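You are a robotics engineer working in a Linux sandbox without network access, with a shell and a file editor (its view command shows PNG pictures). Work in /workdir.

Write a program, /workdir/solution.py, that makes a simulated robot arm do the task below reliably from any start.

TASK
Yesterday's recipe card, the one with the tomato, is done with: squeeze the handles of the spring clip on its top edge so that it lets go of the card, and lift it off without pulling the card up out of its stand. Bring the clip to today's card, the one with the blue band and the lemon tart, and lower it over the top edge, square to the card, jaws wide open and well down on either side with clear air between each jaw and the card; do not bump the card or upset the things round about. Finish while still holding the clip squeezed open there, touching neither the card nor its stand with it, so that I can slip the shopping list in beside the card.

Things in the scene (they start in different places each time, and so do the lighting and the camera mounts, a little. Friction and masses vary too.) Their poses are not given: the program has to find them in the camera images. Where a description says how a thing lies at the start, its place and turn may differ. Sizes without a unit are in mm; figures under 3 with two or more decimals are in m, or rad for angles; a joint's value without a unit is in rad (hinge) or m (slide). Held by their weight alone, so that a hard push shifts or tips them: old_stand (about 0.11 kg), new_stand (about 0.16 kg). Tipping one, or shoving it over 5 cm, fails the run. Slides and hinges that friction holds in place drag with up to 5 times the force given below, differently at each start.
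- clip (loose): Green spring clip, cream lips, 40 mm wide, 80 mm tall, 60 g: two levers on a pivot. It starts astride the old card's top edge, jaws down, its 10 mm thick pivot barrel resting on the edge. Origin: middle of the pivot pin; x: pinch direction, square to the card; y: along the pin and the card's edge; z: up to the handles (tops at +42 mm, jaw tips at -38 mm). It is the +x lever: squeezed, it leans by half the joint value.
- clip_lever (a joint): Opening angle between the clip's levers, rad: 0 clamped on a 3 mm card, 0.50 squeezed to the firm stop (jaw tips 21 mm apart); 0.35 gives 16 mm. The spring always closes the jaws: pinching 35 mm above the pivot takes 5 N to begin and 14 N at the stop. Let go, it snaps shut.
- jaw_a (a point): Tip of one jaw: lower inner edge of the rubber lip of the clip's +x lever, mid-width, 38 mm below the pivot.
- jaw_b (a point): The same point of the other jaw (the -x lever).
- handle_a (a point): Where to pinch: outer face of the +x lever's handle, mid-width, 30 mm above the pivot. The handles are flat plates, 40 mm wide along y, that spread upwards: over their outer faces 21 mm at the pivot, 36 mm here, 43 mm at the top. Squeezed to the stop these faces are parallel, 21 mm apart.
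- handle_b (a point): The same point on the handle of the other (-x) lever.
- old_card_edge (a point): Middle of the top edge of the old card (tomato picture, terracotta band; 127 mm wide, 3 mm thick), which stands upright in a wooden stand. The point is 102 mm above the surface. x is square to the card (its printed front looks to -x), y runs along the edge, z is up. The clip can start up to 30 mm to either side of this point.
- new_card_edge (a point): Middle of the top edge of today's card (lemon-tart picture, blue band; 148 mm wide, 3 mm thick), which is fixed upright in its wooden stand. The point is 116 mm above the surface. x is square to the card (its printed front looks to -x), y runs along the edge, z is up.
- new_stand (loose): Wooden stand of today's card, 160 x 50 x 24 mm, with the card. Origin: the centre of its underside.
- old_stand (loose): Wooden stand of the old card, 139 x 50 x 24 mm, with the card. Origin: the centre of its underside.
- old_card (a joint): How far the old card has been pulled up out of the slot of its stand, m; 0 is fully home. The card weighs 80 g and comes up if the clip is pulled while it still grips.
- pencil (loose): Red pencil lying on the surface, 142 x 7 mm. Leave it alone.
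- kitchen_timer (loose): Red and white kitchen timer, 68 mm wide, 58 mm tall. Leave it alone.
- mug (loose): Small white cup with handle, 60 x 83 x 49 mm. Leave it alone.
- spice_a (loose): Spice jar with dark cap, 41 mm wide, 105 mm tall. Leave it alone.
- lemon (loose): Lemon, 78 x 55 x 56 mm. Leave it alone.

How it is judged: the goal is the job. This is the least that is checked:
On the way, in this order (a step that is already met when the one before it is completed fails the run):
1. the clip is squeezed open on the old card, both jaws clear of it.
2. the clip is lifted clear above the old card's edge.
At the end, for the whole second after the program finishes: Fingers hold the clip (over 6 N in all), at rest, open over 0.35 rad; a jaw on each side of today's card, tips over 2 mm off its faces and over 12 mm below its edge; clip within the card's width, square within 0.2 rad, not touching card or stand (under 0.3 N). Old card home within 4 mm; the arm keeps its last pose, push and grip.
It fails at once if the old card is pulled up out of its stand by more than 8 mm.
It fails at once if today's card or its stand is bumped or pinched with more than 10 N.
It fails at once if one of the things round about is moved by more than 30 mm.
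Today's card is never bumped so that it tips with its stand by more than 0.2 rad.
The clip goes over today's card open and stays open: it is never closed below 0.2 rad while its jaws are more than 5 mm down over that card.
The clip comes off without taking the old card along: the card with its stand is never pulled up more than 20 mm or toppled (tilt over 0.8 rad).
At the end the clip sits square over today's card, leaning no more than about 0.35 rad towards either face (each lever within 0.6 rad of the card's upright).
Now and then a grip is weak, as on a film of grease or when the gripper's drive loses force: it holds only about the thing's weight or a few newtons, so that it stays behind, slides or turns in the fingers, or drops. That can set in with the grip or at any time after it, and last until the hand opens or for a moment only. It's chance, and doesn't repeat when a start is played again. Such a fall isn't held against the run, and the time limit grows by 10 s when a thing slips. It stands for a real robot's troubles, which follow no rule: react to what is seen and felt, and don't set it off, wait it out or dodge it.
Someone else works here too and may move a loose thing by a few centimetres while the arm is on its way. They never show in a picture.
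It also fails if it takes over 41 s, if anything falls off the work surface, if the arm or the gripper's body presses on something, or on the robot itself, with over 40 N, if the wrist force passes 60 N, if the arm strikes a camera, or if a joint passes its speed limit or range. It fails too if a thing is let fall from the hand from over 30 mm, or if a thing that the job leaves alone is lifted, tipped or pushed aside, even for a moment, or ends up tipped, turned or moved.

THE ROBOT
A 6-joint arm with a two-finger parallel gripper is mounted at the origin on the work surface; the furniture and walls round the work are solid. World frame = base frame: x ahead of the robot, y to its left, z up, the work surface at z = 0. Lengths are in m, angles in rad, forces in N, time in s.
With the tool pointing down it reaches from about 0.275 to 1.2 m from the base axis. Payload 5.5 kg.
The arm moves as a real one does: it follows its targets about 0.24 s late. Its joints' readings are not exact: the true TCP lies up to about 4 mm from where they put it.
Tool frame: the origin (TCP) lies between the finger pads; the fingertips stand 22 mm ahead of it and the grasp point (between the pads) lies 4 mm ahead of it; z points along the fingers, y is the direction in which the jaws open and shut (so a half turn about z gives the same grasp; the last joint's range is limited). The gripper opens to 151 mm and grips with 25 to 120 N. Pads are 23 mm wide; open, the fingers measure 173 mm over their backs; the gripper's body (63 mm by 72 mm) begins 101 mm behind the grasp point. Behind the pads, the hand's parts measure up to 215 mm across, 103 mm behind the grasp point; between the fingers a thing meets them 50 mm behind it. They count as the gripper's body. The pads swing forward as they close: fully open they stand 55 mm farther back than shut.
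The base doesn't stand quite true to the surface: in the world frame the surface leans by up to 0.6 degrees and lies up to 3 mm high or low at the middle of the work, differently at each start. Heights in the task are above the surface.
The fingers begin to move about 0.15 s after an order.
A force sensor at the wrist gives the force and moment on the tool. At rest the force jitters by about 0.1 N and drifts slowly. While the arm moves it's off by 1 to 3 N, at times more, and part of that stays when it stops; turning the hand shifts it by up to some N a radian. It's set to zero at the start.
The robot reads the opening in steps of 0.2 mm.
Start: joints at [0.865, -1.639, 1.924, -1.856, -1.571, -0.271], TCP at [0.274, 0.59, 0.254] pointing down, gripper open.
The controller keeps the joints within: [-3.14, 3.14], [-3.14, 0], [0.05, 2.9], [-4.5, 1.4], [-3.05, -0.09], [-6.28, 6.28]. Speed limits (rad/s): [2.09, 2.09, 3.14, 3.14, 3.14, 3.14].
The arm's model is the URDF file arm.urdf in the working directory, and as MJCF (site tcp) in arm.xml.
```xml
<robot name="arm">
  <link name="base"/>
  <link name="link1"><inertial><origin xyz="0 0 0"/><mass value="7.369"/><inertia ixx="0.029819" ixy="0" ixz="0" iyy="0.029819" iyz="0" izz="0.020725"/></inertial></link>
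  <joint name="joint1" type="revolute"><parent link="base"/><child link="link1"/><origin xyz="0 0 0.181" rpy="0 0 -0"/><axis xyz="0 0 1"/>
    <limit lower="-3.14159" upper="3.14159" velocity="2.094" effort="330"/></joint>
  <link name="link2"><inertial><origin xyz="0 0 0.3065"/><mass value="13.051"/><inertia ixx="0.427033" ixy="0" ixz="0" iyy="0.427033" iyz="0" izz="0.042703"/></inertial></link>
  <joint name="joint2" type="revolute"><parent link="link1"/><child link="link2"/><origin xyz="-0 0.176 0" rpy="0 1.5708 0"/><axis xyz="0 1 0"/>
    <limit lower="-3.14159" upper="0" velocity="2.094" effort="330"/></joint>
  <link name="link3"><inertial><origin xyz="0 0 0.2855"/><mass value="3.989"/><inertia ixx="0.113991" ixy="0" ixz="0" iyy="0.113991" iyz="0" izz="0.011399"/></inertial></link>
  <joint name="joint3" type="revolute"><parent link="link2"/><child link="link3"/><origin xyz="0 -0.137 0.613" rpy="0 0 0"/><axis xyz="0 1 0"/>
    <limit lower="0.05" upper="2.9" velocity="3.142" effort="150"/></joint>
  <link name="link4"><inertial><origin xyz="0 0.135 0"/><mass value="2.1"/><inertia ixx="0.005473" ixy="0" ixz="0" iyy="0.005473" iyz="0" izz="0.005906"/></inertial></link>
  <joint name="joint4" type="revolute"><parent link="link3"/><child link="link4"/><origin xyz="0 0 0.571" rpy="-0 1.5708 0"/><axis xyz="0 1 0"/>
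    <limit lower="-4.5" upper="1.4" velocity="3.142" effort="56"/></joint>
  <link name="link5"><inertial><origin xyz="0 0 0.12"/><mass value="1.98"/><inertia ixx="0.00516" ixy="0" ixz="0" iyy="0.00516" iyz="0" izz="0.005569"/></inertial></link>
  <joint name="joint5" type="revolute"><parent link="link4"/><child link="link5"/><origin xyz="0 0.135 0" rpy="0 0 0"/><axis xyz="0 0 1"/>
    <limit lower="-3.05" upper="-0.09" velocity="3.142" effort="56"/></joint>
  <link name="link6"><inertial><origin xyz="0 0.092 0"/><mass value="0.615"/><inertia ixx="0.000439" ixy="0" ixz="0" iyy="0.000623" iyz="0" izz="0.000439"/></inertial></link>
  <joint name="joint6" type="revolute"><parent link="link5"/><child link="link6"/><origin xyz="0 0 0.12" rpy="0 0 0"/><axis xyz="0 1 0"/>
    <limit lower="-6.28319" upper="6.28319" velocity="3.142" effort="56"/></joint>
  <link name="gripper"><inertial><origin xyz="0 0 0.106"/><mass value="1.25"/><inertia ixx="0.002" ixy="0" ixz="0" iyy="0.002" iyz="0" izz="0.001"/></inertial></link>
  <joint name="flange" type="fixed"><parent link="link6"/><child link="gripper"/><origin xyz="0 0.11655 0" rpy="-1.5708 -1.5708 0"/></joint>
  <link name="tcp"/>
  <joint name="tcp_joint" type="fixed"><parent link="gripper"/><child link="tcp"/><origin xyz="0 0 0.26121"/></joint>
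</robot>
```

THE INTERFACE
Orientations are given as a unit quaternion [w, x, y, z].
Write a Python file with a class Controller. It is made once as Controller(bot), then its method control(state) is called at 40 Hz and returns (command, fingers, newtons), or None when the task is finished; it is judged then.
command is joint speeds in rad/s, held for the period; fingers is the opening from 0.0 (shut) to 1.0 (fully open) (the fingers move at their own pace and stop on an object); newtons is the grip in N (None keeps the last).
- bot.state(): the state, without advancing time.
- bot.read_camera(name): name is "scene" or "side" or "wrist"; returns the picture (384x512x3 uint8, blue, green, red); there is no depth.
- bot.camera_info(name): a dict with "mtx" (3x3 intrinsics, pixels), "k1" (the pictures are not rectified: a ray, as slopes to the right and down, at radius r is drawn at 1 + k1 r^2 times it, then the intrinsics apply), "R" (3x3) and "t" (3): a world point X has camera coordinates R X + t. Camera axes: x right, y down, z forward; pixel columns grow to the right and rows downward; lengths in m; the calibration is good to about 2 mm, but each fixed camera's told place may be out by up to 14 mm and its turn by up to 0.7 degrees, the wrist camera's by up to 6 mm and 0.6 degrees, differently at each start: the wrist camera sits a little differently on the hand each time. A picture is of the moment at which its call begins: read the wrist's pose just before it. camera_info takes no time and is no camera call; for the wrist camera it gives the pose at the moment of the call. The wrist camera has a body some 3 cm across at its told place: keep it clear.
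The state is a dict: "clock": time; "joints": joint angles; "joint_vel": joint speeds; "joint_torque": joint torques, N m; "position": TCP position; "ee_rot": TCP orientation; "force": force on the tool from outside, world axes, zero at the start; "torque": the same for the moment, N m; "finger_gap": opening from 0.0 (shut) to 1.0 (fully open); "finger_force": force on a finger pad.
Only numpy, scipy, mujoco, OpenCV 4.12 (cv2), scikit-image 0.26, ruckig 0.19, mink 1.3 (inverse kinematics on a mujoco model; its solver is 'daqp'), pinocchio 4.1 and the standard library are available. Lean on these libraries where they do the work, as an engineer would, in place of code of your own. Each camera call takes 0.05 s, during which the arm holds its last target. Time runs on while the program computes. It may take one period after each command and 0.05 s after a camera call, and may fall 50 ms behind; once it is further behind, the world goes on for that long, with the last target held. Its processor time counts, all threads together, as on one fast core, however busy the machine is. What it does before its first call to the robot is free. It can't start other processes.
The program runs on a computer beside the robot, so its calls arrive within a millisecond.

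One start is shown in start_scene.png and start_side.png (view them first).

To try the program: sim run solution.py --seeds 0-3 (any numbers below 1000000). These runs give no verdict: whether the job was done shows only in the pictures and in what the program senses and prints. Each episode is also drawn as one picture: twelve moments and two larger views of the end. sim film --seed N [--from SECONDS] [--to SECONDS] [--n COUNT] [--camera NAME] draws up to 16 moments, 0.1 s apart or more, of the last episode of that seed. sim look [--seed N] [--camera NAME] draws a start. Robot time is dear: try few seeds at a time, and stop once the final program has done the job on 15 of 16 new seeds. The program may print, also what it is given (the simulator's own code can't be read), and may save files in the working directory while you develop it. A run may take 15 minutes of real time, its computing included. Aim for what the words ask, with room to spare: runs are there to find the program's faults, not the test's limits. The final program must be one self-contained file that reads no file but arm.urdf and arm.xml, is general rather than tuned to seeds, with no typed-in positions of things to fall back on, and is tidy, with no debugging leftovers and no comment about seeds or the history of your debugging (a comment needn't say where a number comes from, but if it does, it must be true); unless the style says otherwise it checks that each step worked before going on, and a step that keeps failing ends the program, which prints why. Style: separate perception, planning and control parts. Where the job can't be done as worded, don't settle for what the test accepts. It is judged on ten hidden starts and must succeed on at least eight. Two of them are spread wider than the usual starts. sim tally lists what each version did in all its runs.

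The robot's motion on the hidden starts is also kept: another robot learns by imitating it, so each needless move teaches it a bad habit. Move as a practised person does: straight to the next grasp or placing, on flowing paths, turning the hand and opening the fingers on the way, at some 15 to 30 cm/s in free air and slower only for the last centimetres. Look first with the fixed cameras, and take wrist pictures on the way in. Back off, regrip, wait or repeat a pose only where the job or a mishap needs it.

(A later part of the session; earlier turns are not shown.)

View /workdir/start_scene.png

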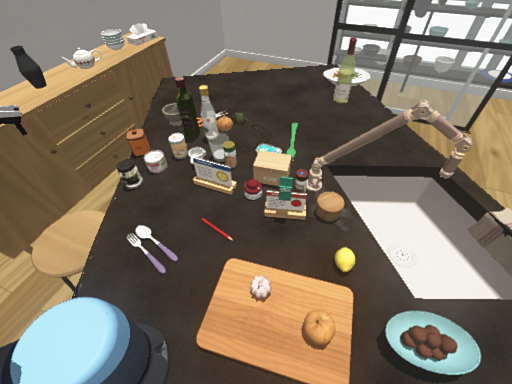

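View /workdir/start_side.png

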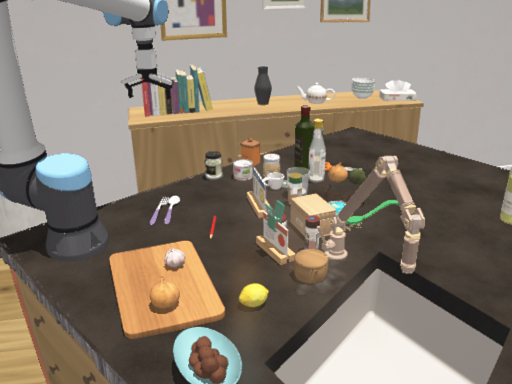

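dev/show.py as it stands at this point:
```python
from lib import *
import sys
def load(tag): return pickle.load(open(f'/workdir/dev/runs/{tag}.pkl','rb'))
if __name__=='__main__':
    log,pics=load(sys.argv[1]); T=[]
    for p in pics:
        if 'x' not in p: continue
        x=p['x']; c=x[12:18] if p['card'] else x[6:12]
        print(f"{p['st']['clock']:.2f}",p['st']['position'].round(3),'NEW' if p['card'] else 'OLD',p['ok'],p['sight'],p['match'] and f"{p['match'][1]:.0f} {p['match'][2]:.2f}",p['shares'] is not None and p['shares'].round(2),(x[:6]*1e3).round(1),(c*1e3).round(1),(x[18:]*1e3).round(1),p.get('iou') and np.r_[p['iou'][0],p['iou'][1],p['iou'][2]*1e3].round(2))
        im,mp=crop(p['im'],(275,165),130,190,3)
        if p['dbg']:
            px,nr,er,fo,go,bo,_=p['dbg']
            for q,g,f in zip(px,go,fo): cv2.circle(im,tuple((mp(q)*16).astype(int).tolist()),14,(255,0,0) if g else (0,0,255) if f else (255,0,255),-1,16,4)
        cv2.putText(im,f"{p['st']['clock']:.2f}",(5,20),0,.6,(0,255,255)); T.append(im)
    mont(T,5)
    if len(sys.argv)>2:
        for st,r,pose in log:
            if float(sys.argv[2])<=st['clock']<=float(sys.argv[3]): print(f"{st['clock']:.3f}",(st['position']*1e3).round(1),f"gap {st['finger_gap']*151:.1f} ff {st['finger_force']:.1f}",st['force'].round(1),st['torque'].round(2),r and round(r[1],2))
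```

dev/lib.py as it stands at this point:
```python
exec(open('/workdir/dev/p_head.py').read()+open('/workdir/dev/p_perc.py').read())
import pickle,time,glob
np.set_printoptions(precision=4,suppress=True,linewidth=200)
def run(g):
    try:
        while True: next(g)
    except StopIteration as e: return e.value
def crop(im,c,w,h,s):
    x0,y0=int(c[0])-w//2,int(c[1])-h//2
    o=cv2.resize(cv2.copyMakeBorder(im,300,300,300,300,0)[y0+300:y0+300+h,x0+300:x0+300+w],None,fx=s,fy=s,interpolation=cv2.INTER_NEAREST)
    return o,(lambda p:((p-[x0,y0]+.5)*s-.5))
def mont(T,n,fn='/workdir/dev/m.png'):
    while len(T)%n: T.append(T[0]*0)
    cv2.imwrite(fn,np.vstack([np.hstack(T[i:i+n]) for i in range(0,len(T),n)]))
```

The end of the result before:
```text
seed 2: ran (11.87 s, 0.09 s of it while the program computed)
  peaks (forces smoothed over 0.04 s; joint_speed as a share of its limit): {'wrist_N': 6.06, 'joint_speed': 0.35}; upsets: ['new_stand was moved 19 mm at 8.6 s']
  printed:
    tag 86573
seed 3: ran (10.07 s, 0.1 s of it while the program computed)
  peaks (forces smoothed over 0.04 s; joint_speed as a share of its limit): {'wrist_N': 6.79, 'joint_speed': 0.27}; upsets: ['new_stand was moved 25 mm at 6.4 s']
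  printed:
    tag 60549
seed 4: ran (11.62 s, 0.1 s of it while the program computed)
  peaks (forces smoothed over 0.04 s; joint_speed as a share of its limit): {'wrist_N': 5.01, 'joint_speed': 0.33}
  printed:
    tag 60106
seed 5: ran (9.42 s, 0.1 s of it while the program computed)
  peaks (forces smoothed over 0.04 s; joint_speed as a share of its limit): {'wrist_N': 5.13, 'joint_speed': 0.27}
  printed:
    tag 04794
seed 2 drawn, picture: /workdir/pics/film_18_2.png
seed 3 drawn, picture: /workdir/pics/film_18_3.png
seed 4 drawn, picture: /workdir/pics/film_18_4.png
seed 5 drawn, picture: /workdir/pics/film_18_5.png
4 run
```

```bash
cd /workdir/dev; for t in 60106 04794 86573 ; do python show.py $t; echo; done; python show.py 60549 2.5 4.6
```

View /workdir/dev/m.png

```text
3.05 [ 0.449 -0.065  0.208] OLD True 1 35 0.64 [0.92 1.   1.  ] [ 0.5  1.8 -2.  -2.4 -1.4  0.4] [ 506.5 -212.6  101.5  -11.2    0.9   -7.2] [-9.9  0.   0.   0. ] None
3.33 [ 0.467 -0.132  0.208] OLD True 2 64 0.72 [0.85 0.96 0.97] [ 0.8  2.1 -2.3 -0.7 -2.1  3.5] [ 505.7 -211.2  102.2  -11.5    0.    -4.3] [-9.  0.  0.  0.] None
3.60 [ 0.486 -0.193  0.208] OLD True 3 67 0.73 [0.93 0.94 0.97] [ 1.   2.5 -2.6  1.  -3.1  5.5] [ 504.9 -210.5  102.4  -13.9   -3.    -2.7] [-8.7  0.   0.   0. ] None
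3.88 [ 0.498 -0.22   0.208] OLD True 4 67 0.75 [0.97 0.92 0.97] [ 1.   2.6 -2.7  1.5 -3.2  5.7] [ 504.6 -209.8  102.6  -14.7   -5.4   -1.3] [-8.8  0.   0.   0. ] None
4.15 [ 0.504 -0.219  0.198] OLD True 5 67 0.78 [0.93 0.91 1.  ] [ 1.   2.6 -2.7  1.6 -3.1  5.8] [ 504.5 -209.8  102.5  -15.2   -6.3   -0.4] [-8.9  0.   0.   0. ] None
4.42 [ 0.505 -0.219  0.179] OLD True 6 70 0.80 [0.95 0.93 1.  ] [ 1.   2.6 -2.7  1.6 -3.   5.9] [ 504.5 -209.8  102.5  -15.4   -7.     0. ] [-8.9  0.   0.   0. ] None
4.70 [ 0.505 -0.219  0.16 ] OLD True 7 72 0.80 [0.96 0.91 1.  ] [ 1.   2.6 -2.8  1.5 -2.9  5.9] [ 504.5 -209.8  102.6  -15.6   -7.6    0.5] [-9.  0.  0.  0.] None
4.97 [ 0.504 -0.219  0.141] OLD True 8 73 0.79 [0.93 0.92 1.  ] [ 0.9  2.5 -2.8  1.3 -2.8  6. ] [ 504.5 -209.8  102.9  -15.9   -8.1    0.6] [-9.  0.  0.  0.] None
6.00 [ 0.504 -0.219  0.141] OLD True 9 36 0.73 [0.96 0.88 0.  ] [ 1.   2.5 -2.8  1.4 -3.   5.9] [ 504.3 -209.8  103.   -15.9   -8.8    0.8] [-9.   0.6 32.3 -0.5] [  0.73   0.76   0.    33.31 -60.  ]
8.12 [0.465 0.063 0.225] NEW True 1 67 0.87 [0.91 0.85 0.  ] [ 0.8  2.5 -2.8  1.4 -2.2  6. ] [ 442.2  207.9  117.4 -272.3    0.3    2.4] [-9.   1.  31.6 -2.2] [ 0.75  0.76  0.63 28.28 -0.5 ]
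8.40 [0.457 0.133 0.225] NEW True 2 75 0.85 [0.99 0.85 0.  ] [ 0.8  2.4 -2.8  1.1 -2.5  6.7] [ 442.6  207.9  117.5 -272.1    1.1    1.9] [-9.   1.2 31.2 -3.6] [  0.75   0.77   0.98  29.59 -32.22]
8.68 [0.449 0.188 0.225] NEW True 3 63 0.85 [0.98 0.85 0.  ] [ 0.8  2.5 -2.8  1.3 -2.4  6.8] [ 442.8  207.9  117.6 -272.7    1.3    2.7] [-9.   1.3 30.8 -4.7] [  0.75   0.78   2.17  29.21 -63.57]
8.95 [0.444 0.206 0.216] NEW True 4 49 0.79 [0.98 0.88 0.  ] [ 0.8  2.6 -2.8  1.7 -2.2  6.9] [ 443.1  208.   117.6 -272.8   -1.2    2.6] [-9.   1.4 30.5 -5.4] [  0.75   0.76   1.29  30.75 -64.69]
9.22 [0.443 0.207 0.196] NEW True 5 46 0.79 [0.98 0.88 0.  ] [ 0.7  2.6 -2.8  2.  -2.1  6.9] [ 443.2  208.   117.8 -272.2   -2.8    2.8] [-9.   1.5 30.3 -5.8] [  0.76   0.78   1.45  30.47 -65.35]
9.50 [0.443 0.207 0.178] NEW True 6 46 0.80 [1.  0.9 0. ] [ 0.7  2.7 -2.8  2.2 -2.1  6.9] [ 443.2  208.1  118.  -272.3   -4.     2.9] [-9.   1.6 30.1 -6.3] [  0.75   0.77   1.52  30.26 -65.78]
9.78 [0.443 0.207 0.164] NEW True 7 44 0.77 [0.97 0.88 0.  ] [ 0.7  2.7 -2.8  2.3 -2.1  7. ] [ 443.2  208.2  118.1 -272.6   -4.2    2.7] [-9.   1.6 29.9 -6.6] [  0.74   0.76   1.57  30.12 -66.28]
10.12 [0.443 0.207 0.162] NEW True 8 44 0.75 [0.99 0.86 0.  ] [ 0.7  2.7 -2.8  2.4 -2.   7. ] [ 443.2  208.3  118.2 -272.7   -4.4    2.6] [-9.   1.7 29.8 -6.7] [  0.74   0.76   1.63  29.91 -66.55]

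1.40 [0.383 0.39  0.222] OLD False 0 16 0.54 False [0. 0. 0. 0. 0. 0.] [ 458.  242.  102. -310.    0.    0.] [15.  0.  0.  0.] None
1.68 [0.414 0.329 0.214] OLD True 1 45 0.75 [0.85 0.89 1.  ] [-0.9  3.9  0.5 -4.5 -1.9 -0.9] [ 456.1  235.5  102.1 -314.     3.    -3.1] [18.3  0.   0.   0. ] None
1.95 [0.445 0.276 0.208] OLD True 2 65 0.73 [0.91 0.98 0.97] [-1.   3.7 -0.1 -4.9 -1.3 -0.6] [ 456.5  234.9  100.9 -314.     4.    -1.5] [17.1  0.   0.   0. ] None
2.23 [0.461 0.253 0.2  ] OLD True 3 65 0.78 [0.91 0.96 0.95] [-1.   3.6  0.  -5.2 -1.6 -0.7] [ 456.2  234.7  100.3 -313.9    4.7    0.4] [17.1  0.   0.   0. ] None
2.50 [0.462 0.251 0.18 ] OLD True 4 69 0.81 [0.93 0.91 0.95] [-1.   3.6  0.1 -5.4 -1.4 -1.1] [ 456.3  234.7  100.3 -313.7    5.2    1.1] [17.1  0.   0.   0. ] None
2.77 [0.462 0.251 0.162] OLD True 5 65 0.78 [0.91 0.92 1.  ] [-1.1  3.5  0.2 -5.5 -1.1 -1.3] [ 456.3  234.7  100.5 -313.5    5.7    1.4] [17.1  0.   0.   0. ] None
3.05 [0.462 0.251 0.143] OLD True 6 70 0.82 [0.95 0.93 0.97] [-1.2  3.4  0.2 -5.7 -1.  -1.3] [ 456.2  234.8  100.9 -313.4    6.1    1.5] [17.1  0.   0.   0. ] None
4.10 [0.462 0.251 0.139] OLD True 7 27 0.67 [0.97 0.86 0.  ] [-1.2  3.5  0.2 -5.6 -1.1 -1.5] [ 456.3  234.9  100.9 -312.6    6.2    1.5] [17.1  0.7 31.9 -0.2] [ 0.77  0.78  0.   29.31  0.  ]
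5.75 [0.489 0.101 0.224] NEW False 0 12 0.81 False [-1.2  3.5  0.2 -5.6 -1.1 -1.5] [ 517.  -52.  116. -250.    0.    0.] [17.1  0.7 31.9 -0.2] [  0.78   0.81   1.67  29.88 -30.21]
6.03 [0.498 0.031 0.224] NEW True 1 23 0.50 [0.84 0.86 0.  ] [-1.   3.5  0.1 -5.2 -2.  -1.2] [ 517.7  -59.3  112.1 -241.    -2.5   -9.7] [17.1  1.  31.3 -2. ] [  0.77   0.8    2.67  27.88 -60.21]
6.30 [ 0.508 -0.03   0.222] NEW True 2 34 0.64 [0.96 0.82 0.  ] [-1.2  3.8  0.1 -4.1 -1.1 -0.8] [ 517.8  -56.7  114.3 -238.8   -4.4   -9.3] [17.   0.9 31.3 -3.1] [  0.77   0.79   0.98  29.27 -62.  ]
6.58 [ 0.515 -0.057  0.219] NEW True 3 45 0.72 [0.96 0.9  0.  ] [-1.2  3.8  0.1 -3.9 -0.9 -0.8] [ 517.9  -56.   115.1 -237.6   -3.6   -8.1] [17.   1.1 30.9 -4.7] [  0.78   0.79   0.94  31.3  -33.08]
6.85 [ 0.518 -0.057  0.212] NEW True 4 44 0.72 [0.98 0.89 0.  ] [-1.3  3.8  0.1 -3.8 -0.8 -0.8] [ 517.9  -55.9  115.1 -237.2   -2.8   -7.5] [17.   1.2 30.6 -6. ] [  0.78   0.79   1.09  30.91 -34.68]
7.12 [ 0.518 -0.057  0.193] NEW True 5 41 0.69 [0.98 0.89 0.  ] [-1.3  3.9  0.1 -3.7 -0.8 -0.7] [ 517.9  -55.8  115.1 -236.7   -2.5   -7.1] [17.   1.3 30.4 -7.1] [  0.78   0.8    1.2   30.64 -36.03]
7.40 [ 0.518 -0.057  0.173] NEW True 6 41 0.71 [1.  0.9 0. ] [-1.2  3.9  0.1 -3.5 -0.9 -0.7] [ 517.9  -55.7  115.1 -235.8   -2.    -6.9] [17.   1.4 30.3 -8.2] [  0.79   0.8    1.29  30.44 -37.12]
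7.92 [ 0.518 -0.057  0.16 ] NEW True 7 38 0.70 [0.98 0.84 0.  ] [-1.2  4.   0.1 -3.3 -1.1 -0.6] [ 517.8  -55.7  114.9 -235.8   -1.8   -6.7] [17.   1.4 30.2 -9.2] [  0.79   0.8    1.35  30.3  -38.17]

2.82 [ 0.41  -0.012  0.208] OLD True 1 35 0.79 [0.93 0.91 0.98] [-0.4 -3.5 -0.6  1.6 -3.2 -2.3] [ 478.9 -202.5  100.6  425.7   -0.3   -9. ] [24.2  0.   0.   0. ] None
3.09 [ 0.427 -0.079  0.207] OLD True 2 61 0.81 [0.94 0.82 0.95] [-0.1 -3.3 -0.7  2.3 -4.6 -2.2] [ 478.5 -202.4  100.2  431.3   -0.9  -11.2] [24.9  0.   0.   0. ] None
3.37 [ 0.446 -0.143  0.207] OLD True 3 64 0.77 [0.97 0.8  0.95] [ 0.2 -3.1 -0.7  3.6 -5.8 -1.2] [ 477.8 -202.1   99.8  429.6    0.1   -9.9] [25.2  0.   0.   0. ] None
3.64 [ 0.46  -0.176  0.206] OLD True 4 64 0.78 [0.92 0.88 0.95] [ 0.3 -2.9 -0.7  4.5 -6.2 -1.5] [ 477.5 -201.3   99.5  429.3    1.    -8.6] [25.5  0.   0.   0. ] None
3.92 [ 0.467 -0.179  0.195] OLD True 5 65 0.79 [0.93 0.91 1.  ] [ 0.4 -2.7 -0.7  5.3 -6.5 -1.9] [ 477.2 -201.    98.9  429.5    1.9   -8.2] [25.7  0.   0.   0. ] None
4.19 [ 0.467 -0.178  0.176] OLD True 6 66 0.80 [0.87 0.96 0.95] [ 0.4 -2.7 -0.7  5.5 -6.7 -2.1] [ 477.2 -201.2   98.6  429.7    1.9   -7.9] [25.8  0.   0.   0. ] None
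4.47 [ 0.467 -0.178  0.157] OLD True 7 67 0.79 [0.92 0.95 0.95] [ 0.5 -2.7 -0.7  5.3 -6.8 -2.5] [ 477.2 -201.4   98.5  430.2    1.9   -7.3] [25.8  0.   0.   0. ] None
4.74 [ 0.466 -0.178  0.138] OLD True 8 67 0.80 [0.92 0.94 0.98] [ 0.5 -2.7 -0.7  5.  -7.  -2.8] [ 477.2 -201.6   98.4  430.     2.1   -7. ] [25.9  0.   0.   0. ] None
5.79 [ 0.467 -0.178  0.137] OLD True 9 27 0.73 [0.98 0.87 0.  ] [ 0.4 -2.7 -0.7  5.1 -6.9 -3.1] [ 477.3 -201.8   98.4  430.8    2.6   -7.2] [26.   0.6 31.8 -0.9] [  0.75   0.76   0.    33.31 -30.  ]
7.82 [0.469 0.079 0.224] NEW True 1 64 0.83 [0.98 0.87 0.  ] [ 0.5 -2.7 -0.7  5.  -7.1 -3.2] [ 476.7  228.2  117.5 -209.     0.9   -2.3] [26.   1.  31.  -2.6] [ 0.78  0.78  0.63 31.82 -0.94]
8.09 [0.471 0.15  0.225] NEW True 2 72 0.77 [0.97 0.85 0.  ] [ 0.4 -2.8 -0.7  4.9 -6.9 -3.2] [ 476.7  228.5  117.7 -209.1    2.5   -2.6] [26.   1.2 30.5 -4.3] [  0.79   0.8    1.01  31.01 -32.57]
8.37 [0.474 0.207 0.225] NEW True 3 57 0.76 [0.99 0.93 0.  ] [ 0.4 -2.8 -0.7  4.8 -6.9 -3.2] [ 476.7  228.4  117.5 -209.3    2.9   -2.7] [26.   1.3 30.  -5.1] [  0.77   0.78   2.21  30.46 -64.25]
8.64 [0.476 0.226 0.213] NEW True 1 45 0.74 [0.9  0.84 0.  ] [ 0.4 -2.9 -0.7  4.4 -6.7 -3.2] [ 492.8  217.8  118.9 -210.5    4.    -3. ] [26.   1.2 30.1 -6.4] [  0.77   0.78   1.29  30.   -65.15]
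8.92 [0.479 0.226 0.196] NEW True 2 45 0.78 [0.93 0.82 0.  ] [ 0.2 -2.9 -0.7  4.2 -6.2 -3.1] [ 493.   217.4  118.8 -210.4    5.5   -3.8] [26.   1.2 30.2 -7.7] [  0.77   0.79   2.21  30.12 -66.4 ]
9.19 [0.491 0.218 0.203] NEW True 3 47 0.76 [0.99 0.85 0.  ] [ 0.3 -2.9 -0.7  4.2 -6.3 -3.1] [ 493.1  217.3  118.7 -207.8    6.    -3.3] [26.   1.3 29.9 -8.6] [ 0.77  0.78  1.18 28.18 -7.69]
9.47 [0.493 0.217 0.197] NEW True 4 49 0.80 [0.99 0.87 0.  ] [ 0.3 -2.9 -0.7  4.2 -6.4 -3.1] [ 493.1  217.2  118.6 -206.4    6.6   -3.2] [26.   1.4 29.7 -9.5] [ 0.78  0.79  1.28 27.88 -8.56]
9.74 [0.493 0.216 0.178] NEW True 5 46 0.76 [0.99 0.88 0.  ] [ 0.3 -2.9 -0.7  4.2 -6.5 -3.1] [ 493.1  217.1  118.6 -206.1    7.2   -3.1] [ 26.    1.4  29.5 -10.4] [ 0.77  0.78  1.37 27.65 -9.48]
10.02 [0.493 0.216 0.164] NEW True 6 44 0.75 [1.   0.88 0.  ] [ 0.3 -2.9 -0.7  4.2 -6.6 -3.1] [ 493.1  216.9  118.6 -206.4    7.2   -3.2] [ 26.    1.5  29.4 -11.2] [  0.77   0.78   1.45  27.51 -10.44]
10.37 [0.493 0.216 0.162] NEW True 7 44 0.77 [0.99 0.87 0.  ] [ 0.3 -2.9 -0.7  4.2 -6.7 -3.2] [ 493.   216.9  118.7 -206.8    7.1   -3.1] [ 26.    1.6  29.3 -12. ] [  0.77   0.78   1.53  27.37 -11.22]

1.73 [0.476 0.335 0.213] OLD False 0 16 0.70 False [0. 0. 0. 0. 0. 0.] [577. 212. 102. 250.   0.   0.] [0. 0. 0. 0.] None
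2.00 [0.518 0.28  0.208] OLD True 1 51 0.71 [0.87 0.95 0.79] [ 0.9 -0.4  2.1 -0.1 -2.7 -1.7] [583.9 214.7 101.  208.1  -0.3 -10.3] [-5.4  0.   0.   0. ] None
2.27 [0.561 0.231 0.208] OLD True 2 71 0.75 [0.91 0.93 0.85] [ 1.1 -0.3  3.1 -0.  -3.4  0.6] [583.7 213.6  99.7 204.3  -0.8 -10.2] [-5.2  0.   0.   0. ] None
2.55 [0.584 0.211 0.2  ] OLD True 3 67 0.77 [0.91 0.93 0.88] [ 1.1 -0.3  3.2  0.1 -3.5  1.1] [583.5 213.4  99.6 203.6  -2.3  -9.9] [-5.1  0.   0.   0. ] None
2.83 [0.585 0.209 0.179] OLD True 4 69 0.79 [0.9  0.92 0.9 ] [ 1.  -0.4  3.4  0.1 -3.1  1.2] [583.7 213.3  99.4 203.8  -3.1  -9.8] [-5.1  0.   0.   0. ] None
3.10 [0.585 0.208 0.162] OLD True 5 74 0.82 [0.92 0.93 0.95] [ 1.  -0.5  3.5 -0.  -2.9  1.4] [583.8 213.2  99.4 203.9  -3.7 -10. ] [-5.  0.  0.  0.] None
3.38 [0.585 0.208 0.142] OLD True 6 75 0.82 [0.96 0.85 0.9 ] [ 0.9 -0.5  3.6 -0.3 -2.6  1.5] [583.9 213.1  99.4 204.   -4.2 -10.1] [-5.  0.  0.  0.] None
4.45 [0.585 0.208 0.138] OLD True 7 38 0.77 [0.96 0.89 0.  ] [ 1.  -0.5  3.6 -0.3 -3.   0.9] [583.8 212.9  99.6 204.1  -5.3  -9.4] [-5.   0.9 32.1 -0.1] [ 0.77  0.79  0.   31.31  0.  ]
6.65 [ 0.495 -0.084  0.225] NEW True 1 46 0.83 [0.94 0.85 0.  ] [ 1.1 -0.4  3.6  0.2 -3.7  0.7] [ 430.1 -213.4  115.6  168.4   -1.9   -4.5] [-5.   1.2 31.4 -1.2] [  0.78   0.8    0.87  32.08 -30.15]
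6.92 [ 0.473 -0.148  0.224] NEW True 2 48 0.83 [0.87 0.87 0.  ] [ 1.3 -0.3  3.5  0.5 -4.3  1.3] [ 429.5 -213.5  114.4  167.9   -3.7   -5. ] [-5.   1.4 31.  -1.9] [  0.79   0.8    1.21  31.39 -31.2 ]
7.20 [ 0.445 -0.199  0.222] NEW True 3 47 0.79 [0.92 0.85 0.  ] [ 1.2 -0.3  3.5  0.6 -4.3  1.3] [ 429.3 -214.   113.6  167.9   -3.9   -5.8] [-5.   1.5 30.6 -2.5] [  0.78   0.81   2.43  28.95 -61.89]
7.47 [ 0.43  -0.215  0.211] NEW True 4 45 0.73 [0.99 0.87 0.  ] [ 1.2 -0.4  3.5  0.5 -4.3  1.3] [ 429.2 -214.1  113.7  168.4   -3.5   -6.5] [-5.   1.6 30.4 -3.3] [  0.79   0.8    1.51  30.61 -32.53]
7.75 [ 0.43  -0.215  0.192] NEW True 5 46 0.77 [0.99 0.89 0.  ] [ 1.2 -0.3  3.5  0.7 -4.3  1.3] [ 429.3 -214.   113.8  169.9   -4.4   -6.6] [-5.   1.6 30.2 -3.7] [  0.79   0.8    1.58  30.38 -33.26]
8.03 [ 0.43  -0.215  0.173] NEW True 6 45 0.75 [0.97 0.89 0.  ] [ 1.3 -0.3  3.5  0.9 -4.5  1.3] [ 429.3 -213.8  113.8  169.6   -4.5   -6.8] [-5.   1.7 30.2 -4.3] [  0.78   0.8    1.63  32.25 -33.74]
8.57 [ 0.429 -0.215  0.158] NEW True 7 44 0.74 [0.96 0.89 0.  ] [ 1.3 -0.2  3.5  1.1 -4.5  1.3] [ 429.2 -213.7  114.   168.8   -4.7   -7.2] [-5.   1.7 30.1 -4.8] [  0.79   0.8    1.67  30.16 -34.33]
2.500 [582.4 212.7 203.4] gap 69.9 ff 0.0 [ 0.5 -1.1  0.6] [-0.09 -0.17 -0.01] 0.46
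2.525 [583.2 211.8 201.6] gap 69.9 ff 0.0 [-0.2 -0.7  0.7] [-0.1  -0.14 -0.01] 0.46
2.550 [583.7 211.  199.6] gap 69.9 ff 0.0 [-0.4 -0.9  0.6] [-0.08 -0.1   0.01] 0.46
2.625 [584.4 209.5 193. ] gap 69.9 ff 0.0 [ 0.8 -0.4 -1.8] [-0.06 -0.05 -0.01] 0.46
2.650 [584.4 209.3 190.9] gap 69.9 ff 0.0 [ 0.5  0.1 -2. ] [-0.05 -0.02 -0.02] 0.46
2.675 [584.5 209.  189. ] gap 69.9 ff 0.0 [ 0.   0.1 -1.9] [-0.04 -0.02  0.01] 0.46
2.700 [584.5 208.9 187.2] gap 69.9 ff 0.0 [ 0.2 -0.1 -1.7] [-0.03 -0.03 -0.  ] 0.46
2.725 [584.5 208.8 185.4] gap 69.9 ff 0.0 [ 0.5 -0.2 -0.7] [-0.05 -0.02  0.  ] 0.46
2.750 [584.5 208.7 183.8] gap 69.9 ff 0.0 [ 0.3 -0.2 -0.6] [-0.01 -0.03  0.01] 0.46
2.775 [584.5 208.6 182.2] gap 69.9 ff 0.0 [ 0.4 -0.5 -0.2] [-0.03 -0.03 -0.  ] 0.46
2.800 [584.5 208.5 180.6] gap 69.9 ff 0.0 [-0.  -0.8 -0.6] [-0.02 -0.02  0.  ] 0.46
2.825 [584.5 208.5 179.1] gap 69.9 ff 0.0 [-0.1  0.1 -0.1] [-0.01 -0.01  0.01] 0.46
2.900 [584.6 208.4 174.5] gap 69.9 ff 0.0 [-0.5 -0.2 -1.3] [-0.01 -0.03 -0.01] 0.46
2.925 [584.5 208.4 173. ] gap 69.9 ff 0.0 [-0.4 -0.2 -1.2] [-0.03 -0.02  0.01] 0.46
2.950 [584.5 208.4 171.5] gap 69.9 ff 0.0 [-0.6 -0.3 -1. ] [-0.01 -0.01  0.02] 0.46
2.975 [584.5 208.4 170.1] gap 69.9 ff 0.0 [-0.1 -0.4 -0.7] [-0.01  0.    0.  ] 0.46
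3.000 [584.6 208.4 168.6] gap 69.9 ff 0.0 [-0.4 -0.3 -0.4] [-0.02 -0.01  0.  ] 0.46
3.025 [584.7 208.4 167. ] gap 69.9 ff 0.0 [-0.1 -0.6  0. ] [-0.02 -0.04 -0.01] 0.46
3.050 [584.7 208.4 165.3] gap 69.9 ff 0.0 [-0.4 -0.7 -0. ] [-0.01 -0.05  0.01] 0.46
3.075 [584.7 208.4 163.4] gap 69.9 ff 0.0 [-1.5 -0.7 -0. ] [-0.03 -0.04  0.  ] 0.46
3.100 [584.7 208.4 161.5] gap 69.9 ff 0.0 [-1.4 -0.5 -0.7] [-0.01 -0.01  0.01] 0.46
3.175 [584.7 208.3 155.9] gap 69.9 ff 0.0 [-0.3  0.8 -1.1] [-0.02 -0.02 -0.  ] 0.46
3.200 [584.7 208.3 154.2] gap 69.9 ff 0.0 [-0.2 -0.3 -1. ] [-0. -0. -0.] 0.46
3.225 [584.6 208.3 152.6] gap 69.9 ff 0.0 [-0.3 -0.9 -0.6] [-0.03 -0.01  0.02] 0.46
3.250 [584.7 208.3 151.1] gap 69.9 ff 0.0 [-0.1 -0.7 -0.7] [-0.03  0.   -0.  ] 0.46
3.275 [584.7 208.3 149.5] gap 69.9 ff 0.0 [-0.1  0.4 -0.4] [-0.02 -0.02  0.  ] 0.46
3.300 [584.8 208.3 147.8] gap 69.9 ff 0.0 [ 0.1 -0.4 -0.1] [-0.01 -0.04  0.01] 0.46
3.325 [584.8 208.3 146.1] gap 69.9 ff 0.0 [-0.1 -0.7  0.3] [-0.02 -0.02  0.01] 0.46
3.350 [584.8 208.3 144.2] gap 69.9 ff 0.0 [-0.3 -0.5 -0.9] [-0.01 -0.02  0.01] 0.46
3.375 [584.8 208.3 142.4] gap 69.9 ff 0.0 [-0.4 -0.4 -0.7] [-0.01 -0.02  0.01] 0.46
3.450 [584.7 208.3 137.2] gap 69.9 ff 0.0 [-0.8 -0.  -1. ] [-0.01 -0.03 -0.01] 0.46
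3.475 [584.7 208.3 135.8] gap 69.9 ff 0.0 [-0.   0.3 -0.5] [-0.01 -0.01 -0.01] 0.46
3.500 [584.7 208.3 134.6] gap 69.9 ff 0.0 [-0.3 -0.5 -0.9] [-0.01 -0.03  0.  ] 0.46
3.525 [584.6 208.3 133.6] gap 69.9 ff 0.0 [-0.3  0.  -1.2] [-0.01 -0.02  0.01] 0.46
3.550 [584.6 208.3 132.8] gap 69.9 ff 0.0 [-0.6  0.5 -0.8] [-0.01 -0.02 -0.  ] 0.3
3.575 [584.6 208.2 132.3] gap 69.9 ff 0.0 [-0.7  0.2 -0.7] [-0.01 -0.02 -0.  ] 0.3
3.600 [584.6 208.2 132. ] gap 69.9 ff 0.0 [-0.6  0.1 -0.7] [-0.01 -0.01 -0.  ] 0.3
3.625 [584.7 208.2 131.8] gap 69.9 ff 0.0 [-0.3 -0.2 -0.8] [-0.02 -0.02 -0.01] 0.3
3.650 [584.7 208.2 131.6] gap 69.9 ff 0.0 [-0.3 -0.3 -0.6] [-0.02 -0.01 -0.  ] 0.3
3.675 [584.8 208.2 131.6] gap 69.9 ff 0.0 [-0.5 -0.2 -0.7] [-0.01 -0.02  0.01] 0.3
3.700 [584.8 208.2 131.5] gap 69.9 ff 0.0 [-0.5 -0.1 -0.7] [-0.01 -0.02  0.  ] 0.29
3.725 [584.8 208.2 131.5] gap 67.5 ff 0.0 [-0.4  0.  -0.7] [-0.01 -0.02  0.02] 0.28
3.750 [584.8 208.2 131.5] gap 63.7 ff 0.0 [-0.5  0.1 -0.8] [ 0.   -0.02 -0.01] 0.27
3.775 [584.8 208.2 131.5] gap 59.6 ff 0.0 [-0.4 -0.1 -0.8] [-0.01 -0.01  0.02] 0.27
3.800 [584.8 208.2 131.5] gap 55.8 ff 0.0 [-0.4 -0.  -0.8] [-0.01 -0.01  0.  ] 0.26
3.825 [584.9 208.2 131.5] gap 51.7 ff 0.0 [-0.5 -0.1 -0.8] [-0.01 -0.02  0.  ] 0.25
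3.850 [584.9 208.2 131.5] gap 47.6 ff 0.0 [-0.5 -0.1 -0.7] [-0.01 -0.01  0.01] 0.25
3.875 [584.9 208.2 131.5] gap 44.5 ff 0.0 [-0.5 -0.1 -0.7] [-0.01 -0.01 -0.  ] 0.24
3.900 [584.9 208.2 131.5] gap 43.1 ff 0.1 [-0.9 -0.1 -0.5] [-0.04  0.11  0.  ] 0.23
3.925 [584.8 208.2 131.5] gap 41.6 ff 0.1 [-0.6  0.1 -0.4] [-0.04  0.09 -0.  ] 0.22
3.950 [584.8 208.2 131.6] gap 40.7 ff 5.2 [-1.2 -0.2  2.9] [-0.12  0.32  0.01] 0.22
3.975 [584.9 208.2 131.9] gap 39.7 ff 5.9 [-1.8 -0.6  6.2] [-0.2   0.6   0.01] 0.21
4.000 [585.  208.2 132.3] gap 38.5 ff 6.2 [-1.4 -0.6  5.5] [-0.17  0.57  0.  ] 0.2
4.025 [585.1 208.2 132.7] gap 37.6 ff 6.7 [-1.6 -0.6  5.6] [-0.18  0.66  0.  ] 0.19
4.050 [585.1 208.2 133.1] gap 36.4 ff 7.0 [-2.  -0.6  5.3] [-0.16  0.61  0.  ] 0.19
4.075 [585.1 208.2 133.6] gap 35.2 ff 7.2 [-1.9 -0.5  4.2] [-0.1   0.51  0.  ] 0.18
4.100 [585.1 208.2 134. ] gap 34.0 ff 7.0 [-0.6 -0.1  0.8] [-0.04  0.06 -0.01] 0.17
4.125 [585.1 208.2 134.5] gap 33.0 ff 7.2 [ 0.1 -0.2 -0.3] [ 0.01 -0.11  0.02] 0.16
4.150 [585.  208.2 134.8] gap 31.8 ff 7.6 [-0.  -0.3 -1.1] [-0.03 -0.03  0.  ] 0.16
4.175 [584.9 208.2 135.2] gap 30.6 ff 7.9 [ 0.  0. -1.] [-0.02 -0.02  0.01] 0.15
4.200 [584.9 208.2 135.6] gap 29.7 ff 8.3 [ 0.4 -0.  -0.9] [-0.02  0.01 -0.02] 0.14
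4.225 [584.9 208.2 135.9] gap 28.5 ff 8.6 [ 0.1 -0.  -0.8] [-0.01 -0.01  0.02] 0.13
4.250 [584.9 208.2 136.3] gap 27.3 ff 9.0 [-0.1 -0.1 -0.8] [-0.02 -0.02 -0.01] 0.13
4.275 [584.9 208.2 136.6] gap 26.3 ff 9.4 [ 0.2 -0.1 -0.8] [-0.   -0.03 -0.  ] 0.12
4.300 [584.9 208.2 136.9] gap 25.1 ff 9.7 [-0.1 -0.1 -0.7] [-0.02 -0.03 -0.  ] 0.0
4.325 [584.9 208.2 137.1] gap 23.9 ff 10.1 [-0.3 -0.3 -1.1] [-0.02 -0.02  0.01] 0.0
4.350 [584.9 208.2 137.3] gap 23.0 ff 10.5 [-0.6 -0.4 -1. ] [-0.01 -0.02 -0.  ] 0.0
4.375 [584.9 208.2 137.4] gap 21.8 ff 11.0 [-0.4 -0.4 -0.7] [-0.01 -0.01  0.01] 0.0
4.400 [584.9 208.2 137.5] gap 20.8 ff 12.1 [-0.4 -0.3 -0.4] [-0.   -0.04  0.01] 0.0
4.425 [584.9 208.2 137.6] gap 19.6 ff 20.0 [-0.  -0.   1.4] [ 0.01 -0.16  0.01] 0.0
4.450 [585.  208.2 137.8] gap 19.1 ff 35.7 [-0.6 -0.2  2. ] [0.03 0.03 0.03] 0.0
4.525 [585.  208.2 137.9] gap 18.9 ff 40.6 [-0.5 -0.3  1.2] [ 0.03 -0.07  0.01] 0.0
4.550 [585.  208.2 137.9] gap 18.9 ff 40.6 [-0.4 -0.1  0.9] [ 0.02 -0.09  0.02] 0.0
4.575 [585.  208.2 137.9] gap 18.9 ff 40.6 [-0.4  0.   0.7] [ 0.03 -0.1  -0.  ] 0.0
4.600 [585.  208.2 137.9] gap 18.9 ff 40.5 [-0.2 -0.2  0. ] [ 0.02 -0.11  0.  ] 0.0
```

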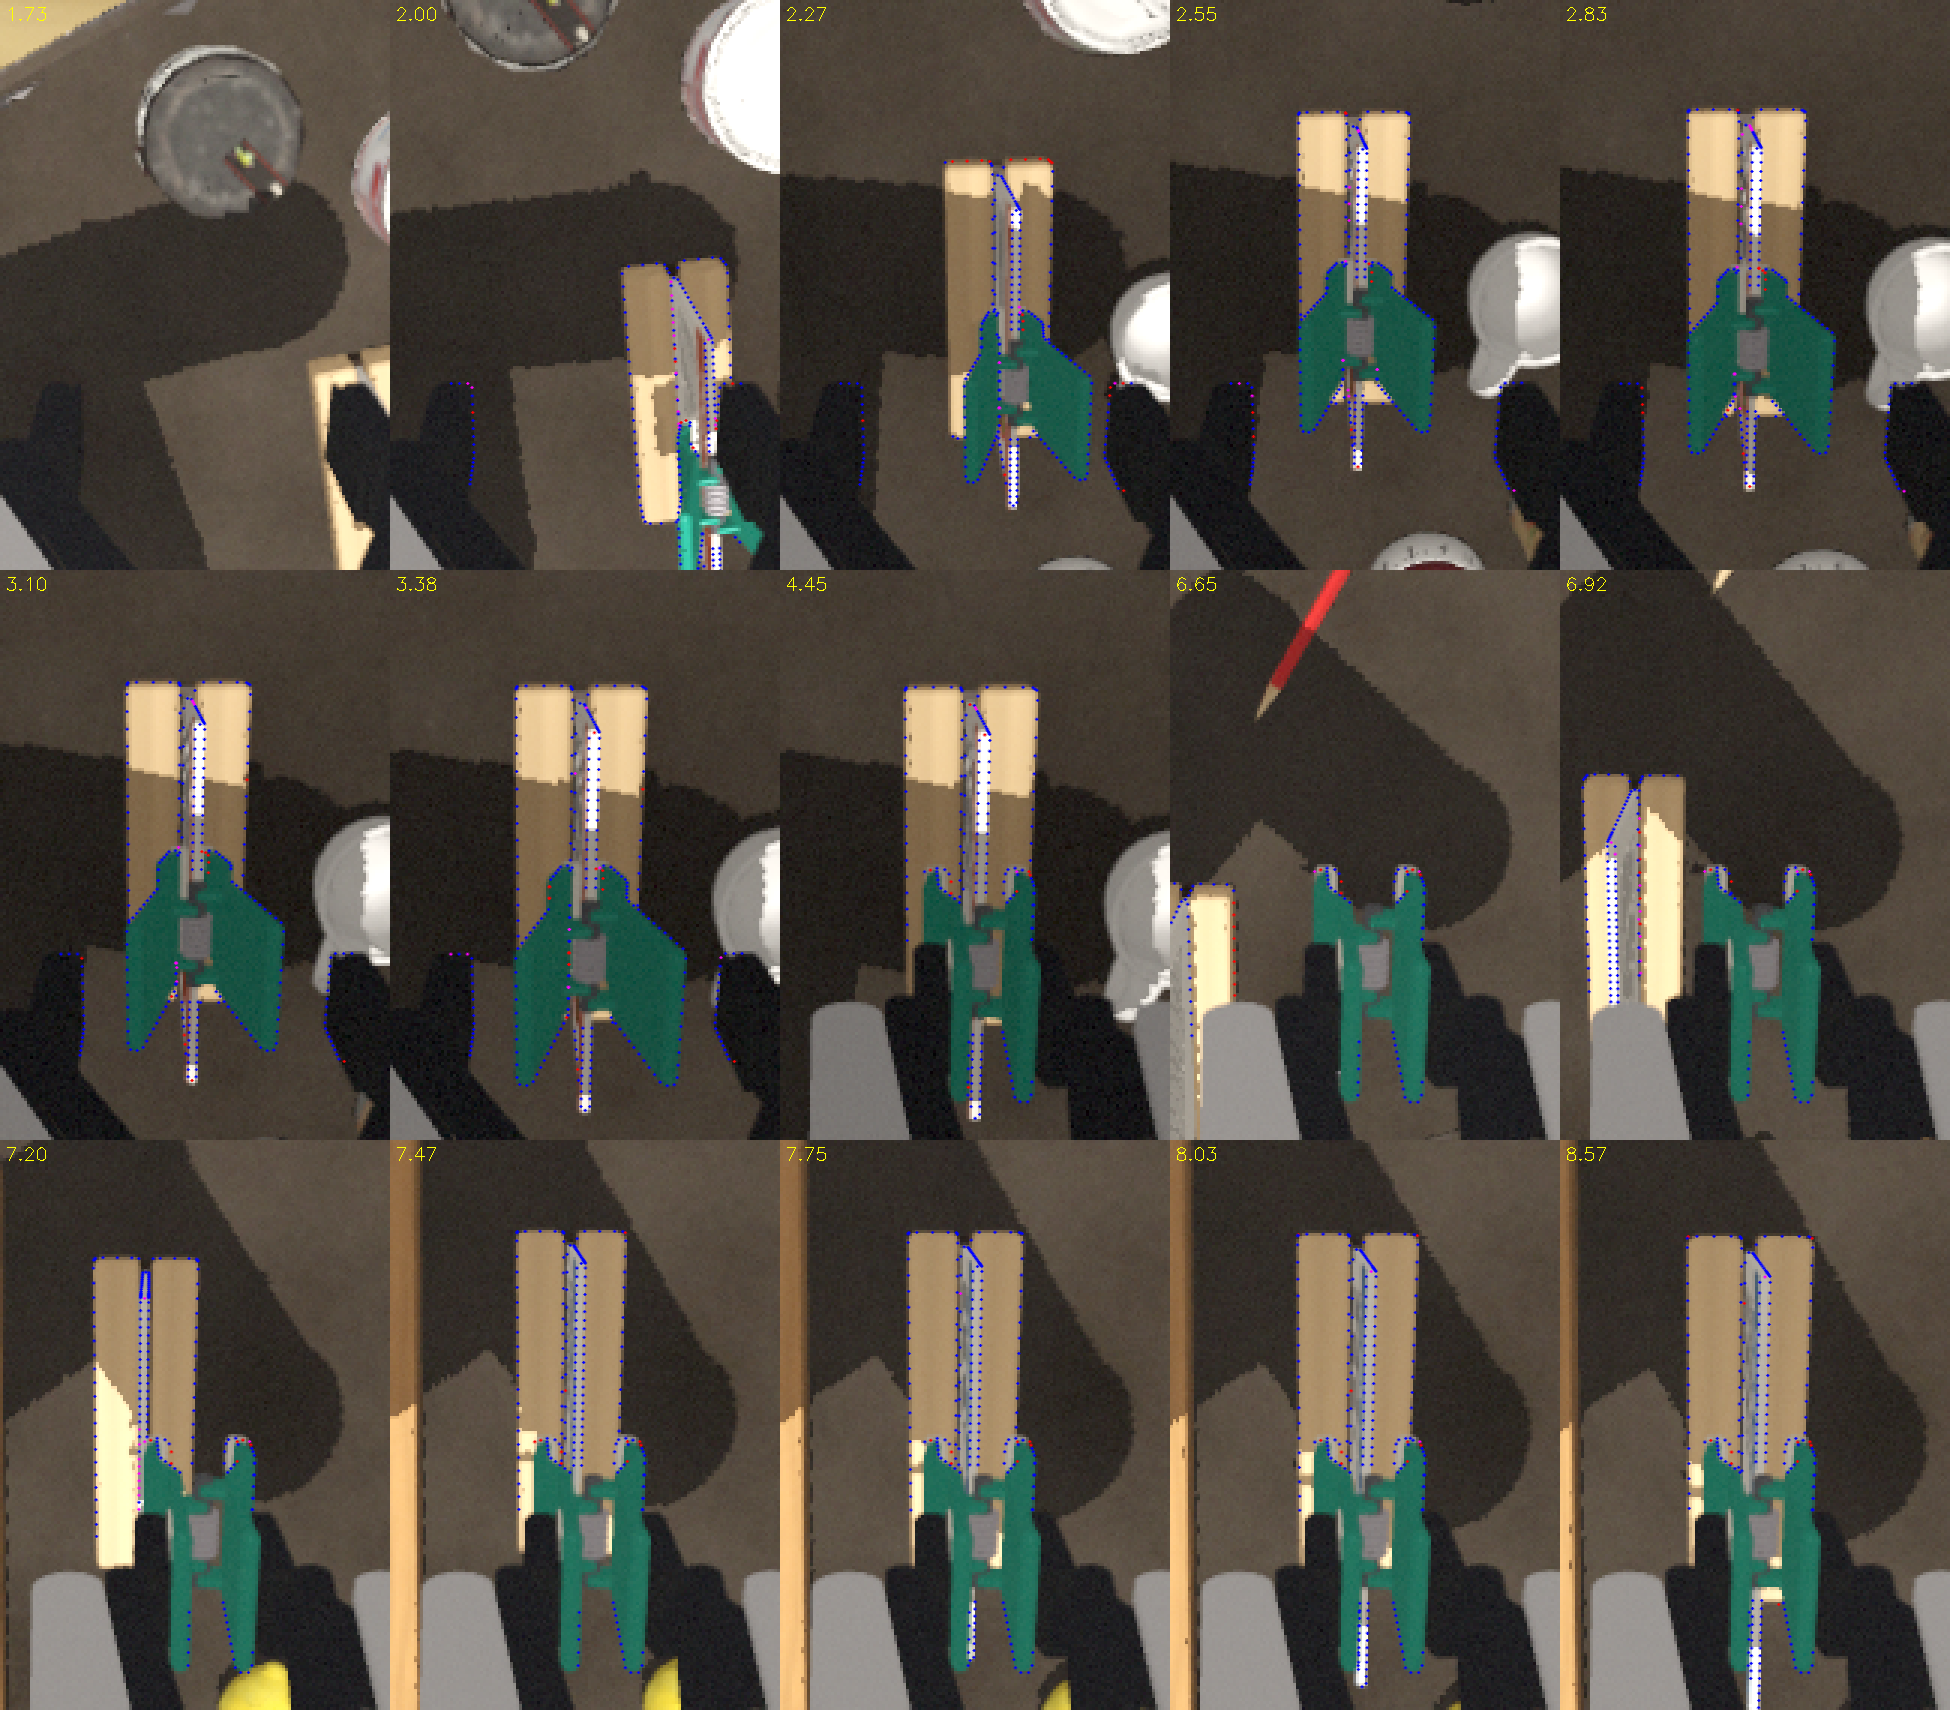

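```bash
cd /workdir/dev; cat > t4.py <<'E'
import lib
from lib import *
from show import load
import sys
runs=[load(t)[1] for t in ('60106','04794','86573','60549')]
def setw(w,wl,zl):
    lib.LEVER[:]=[Prism([(6.6, 0), (10.6, 0), (21.8, 42), (20.3, 43), (17.9, 43)], w, GREEN, spacing=4),
         Prism([(8.5, -18.6), (12.6, -18.6), (10.6, 0), (6.6, 0)], w, GREEN, spacing=4),
         Prism([(4.2, -36), (8.2, -36.8), (12.6, -18.6), (8.5, -18.6)], w, GREEN, spacing=4),
         Prism([(1.5, zl), (5.5, zl), (5.5, -28), (1.5, -28)], wl, PAPER, spacing=4)]
for w,wl,zl,op in [(39,39,-38,.52),(40,40,-38,.52),(40,40,-38,.50),(39,39,-38,.5),(39,41,-38,.52),(39,39,-38,.54),(38.5,40,-38,.52)]:
    setw(w,wl,zl); lib.CLIP_OPEN=op; out=[]
    for pics in runs:
        tr=Tracker(); P=[p for p in pics if 'x' in p and p['ok']]
        tr.start_card(OLD,P[0]['x'][6:10],P[0]['x'][18]); tr.start_card(NEW,P[0]['x'][12:16])
        for p in P:
            v=View(p['im'],p['ci'],p['st'])
            if p['holding'] and not tr.holding: kin=v.tool[2,3]-tr.pivot_on_card()[2]; tr.take_clip(kin)
            tr.observe(v,NEW if p['card'] else OLD)
        out.append(np.r_[kin,tr.x[19:22]]*1e3)
    print(w,wl,op,np.mean(out,0).round(1),np.std(out,0).round(1),tr.dbg_shares)
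setw(39,39,-38); lib.CLIP_OPEN=.52
for d in [(0,-.005,0),(0,-.01,0),(0,-.02,0),(0,.01,0),(0,0,.2),(0,0,-.3),(0,-.012,.2)]:
    x=tr.x.copy(); c=tr.cov.copy(); tr.x[19:22]+=d; t=time.process_time(); tr.find_held_clip(v); t=time.process_time()-t; a=tr.x[19:22]-x[19:22]; tr.observe(v,NEW)
    print(d,np.round(tr.dbg_iou[:2],2),a*1e3,(tr.x[19:22]-x[19:22])*1e3,round(t,3)); tr.x=x; tr.cov=c
E
OMP_NUM_THREADS=1 python t4.py
```

```text
39 39 0.52 [33.4  1.6 29.9 -8.3] [0.1 0.1 0.3 2.8] [0.9613 0.8871 0.    ]
40 40 0.52 [33.9  1.2 29.4 -5.5] [0.8 0.1 0.8 4. ] [0.9608 0.8438 0.    ]
40 40 0.5 [33.9  0.9 29.6 -7.4] [0.8 0.2 1.4 2.4] [0.9615 0.7869 0.    ]
39 39 0.5 [33.4  1.  30.7 -7.3] [0.1 0.1 0.6 0.8] [0.9545 0.85   0.    ]
39 41 0.52 [ 33.4   1.6  29.7 -11.2] [0.1 0.1 0.5 2.2] [0.9608 0.9153 0.    ]
39 39 0.54 [33.4  1.4 30.8 -7.5] [0.1 0.4 0.7 4.7] [0.9613 0.8548 0.    ]
38.5 40 0.52 [32.8  1.7 29.7 -7.9] [0.2 0.1 0.3 2.3] [0.9613 0.9153 0.    ]
(0, -0.005, 0) [0.75 0.79] [ 0. -5.  0.] [ 0.0126 -4.4017  0.2072] 0.008
(0, -0.01, 0) [0.69 0.81] [  0.   2. -60.] [  0.3131   0.1943 -29.4374] 0.009
(0, -0.02, 0) [0.55 0.8 ] [  0.   0. -30.] [  0.4221  -0.3095 -25.6108] 0.01
(0, 0.01, 0) [0.68 0.81] [  0.   2. -60.] [  0.3131   0.1943 -29.4374] 0.008
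(0, 0, 0.2) [0.7  0.81] [  0.   2. -40.] [  0.2243   0.2918 -26.144 ] 0.009
(0, 0, -0.3) [0.6  0.81] [  1.   0. -60.] [  0.7848  -0.762  -34.7628] 0.009
(0, -0.012, 0.2) [0.62 0.81] [  0.   2. -40.] [  0.2243   0.2918 -26.144 ] 0.011
```

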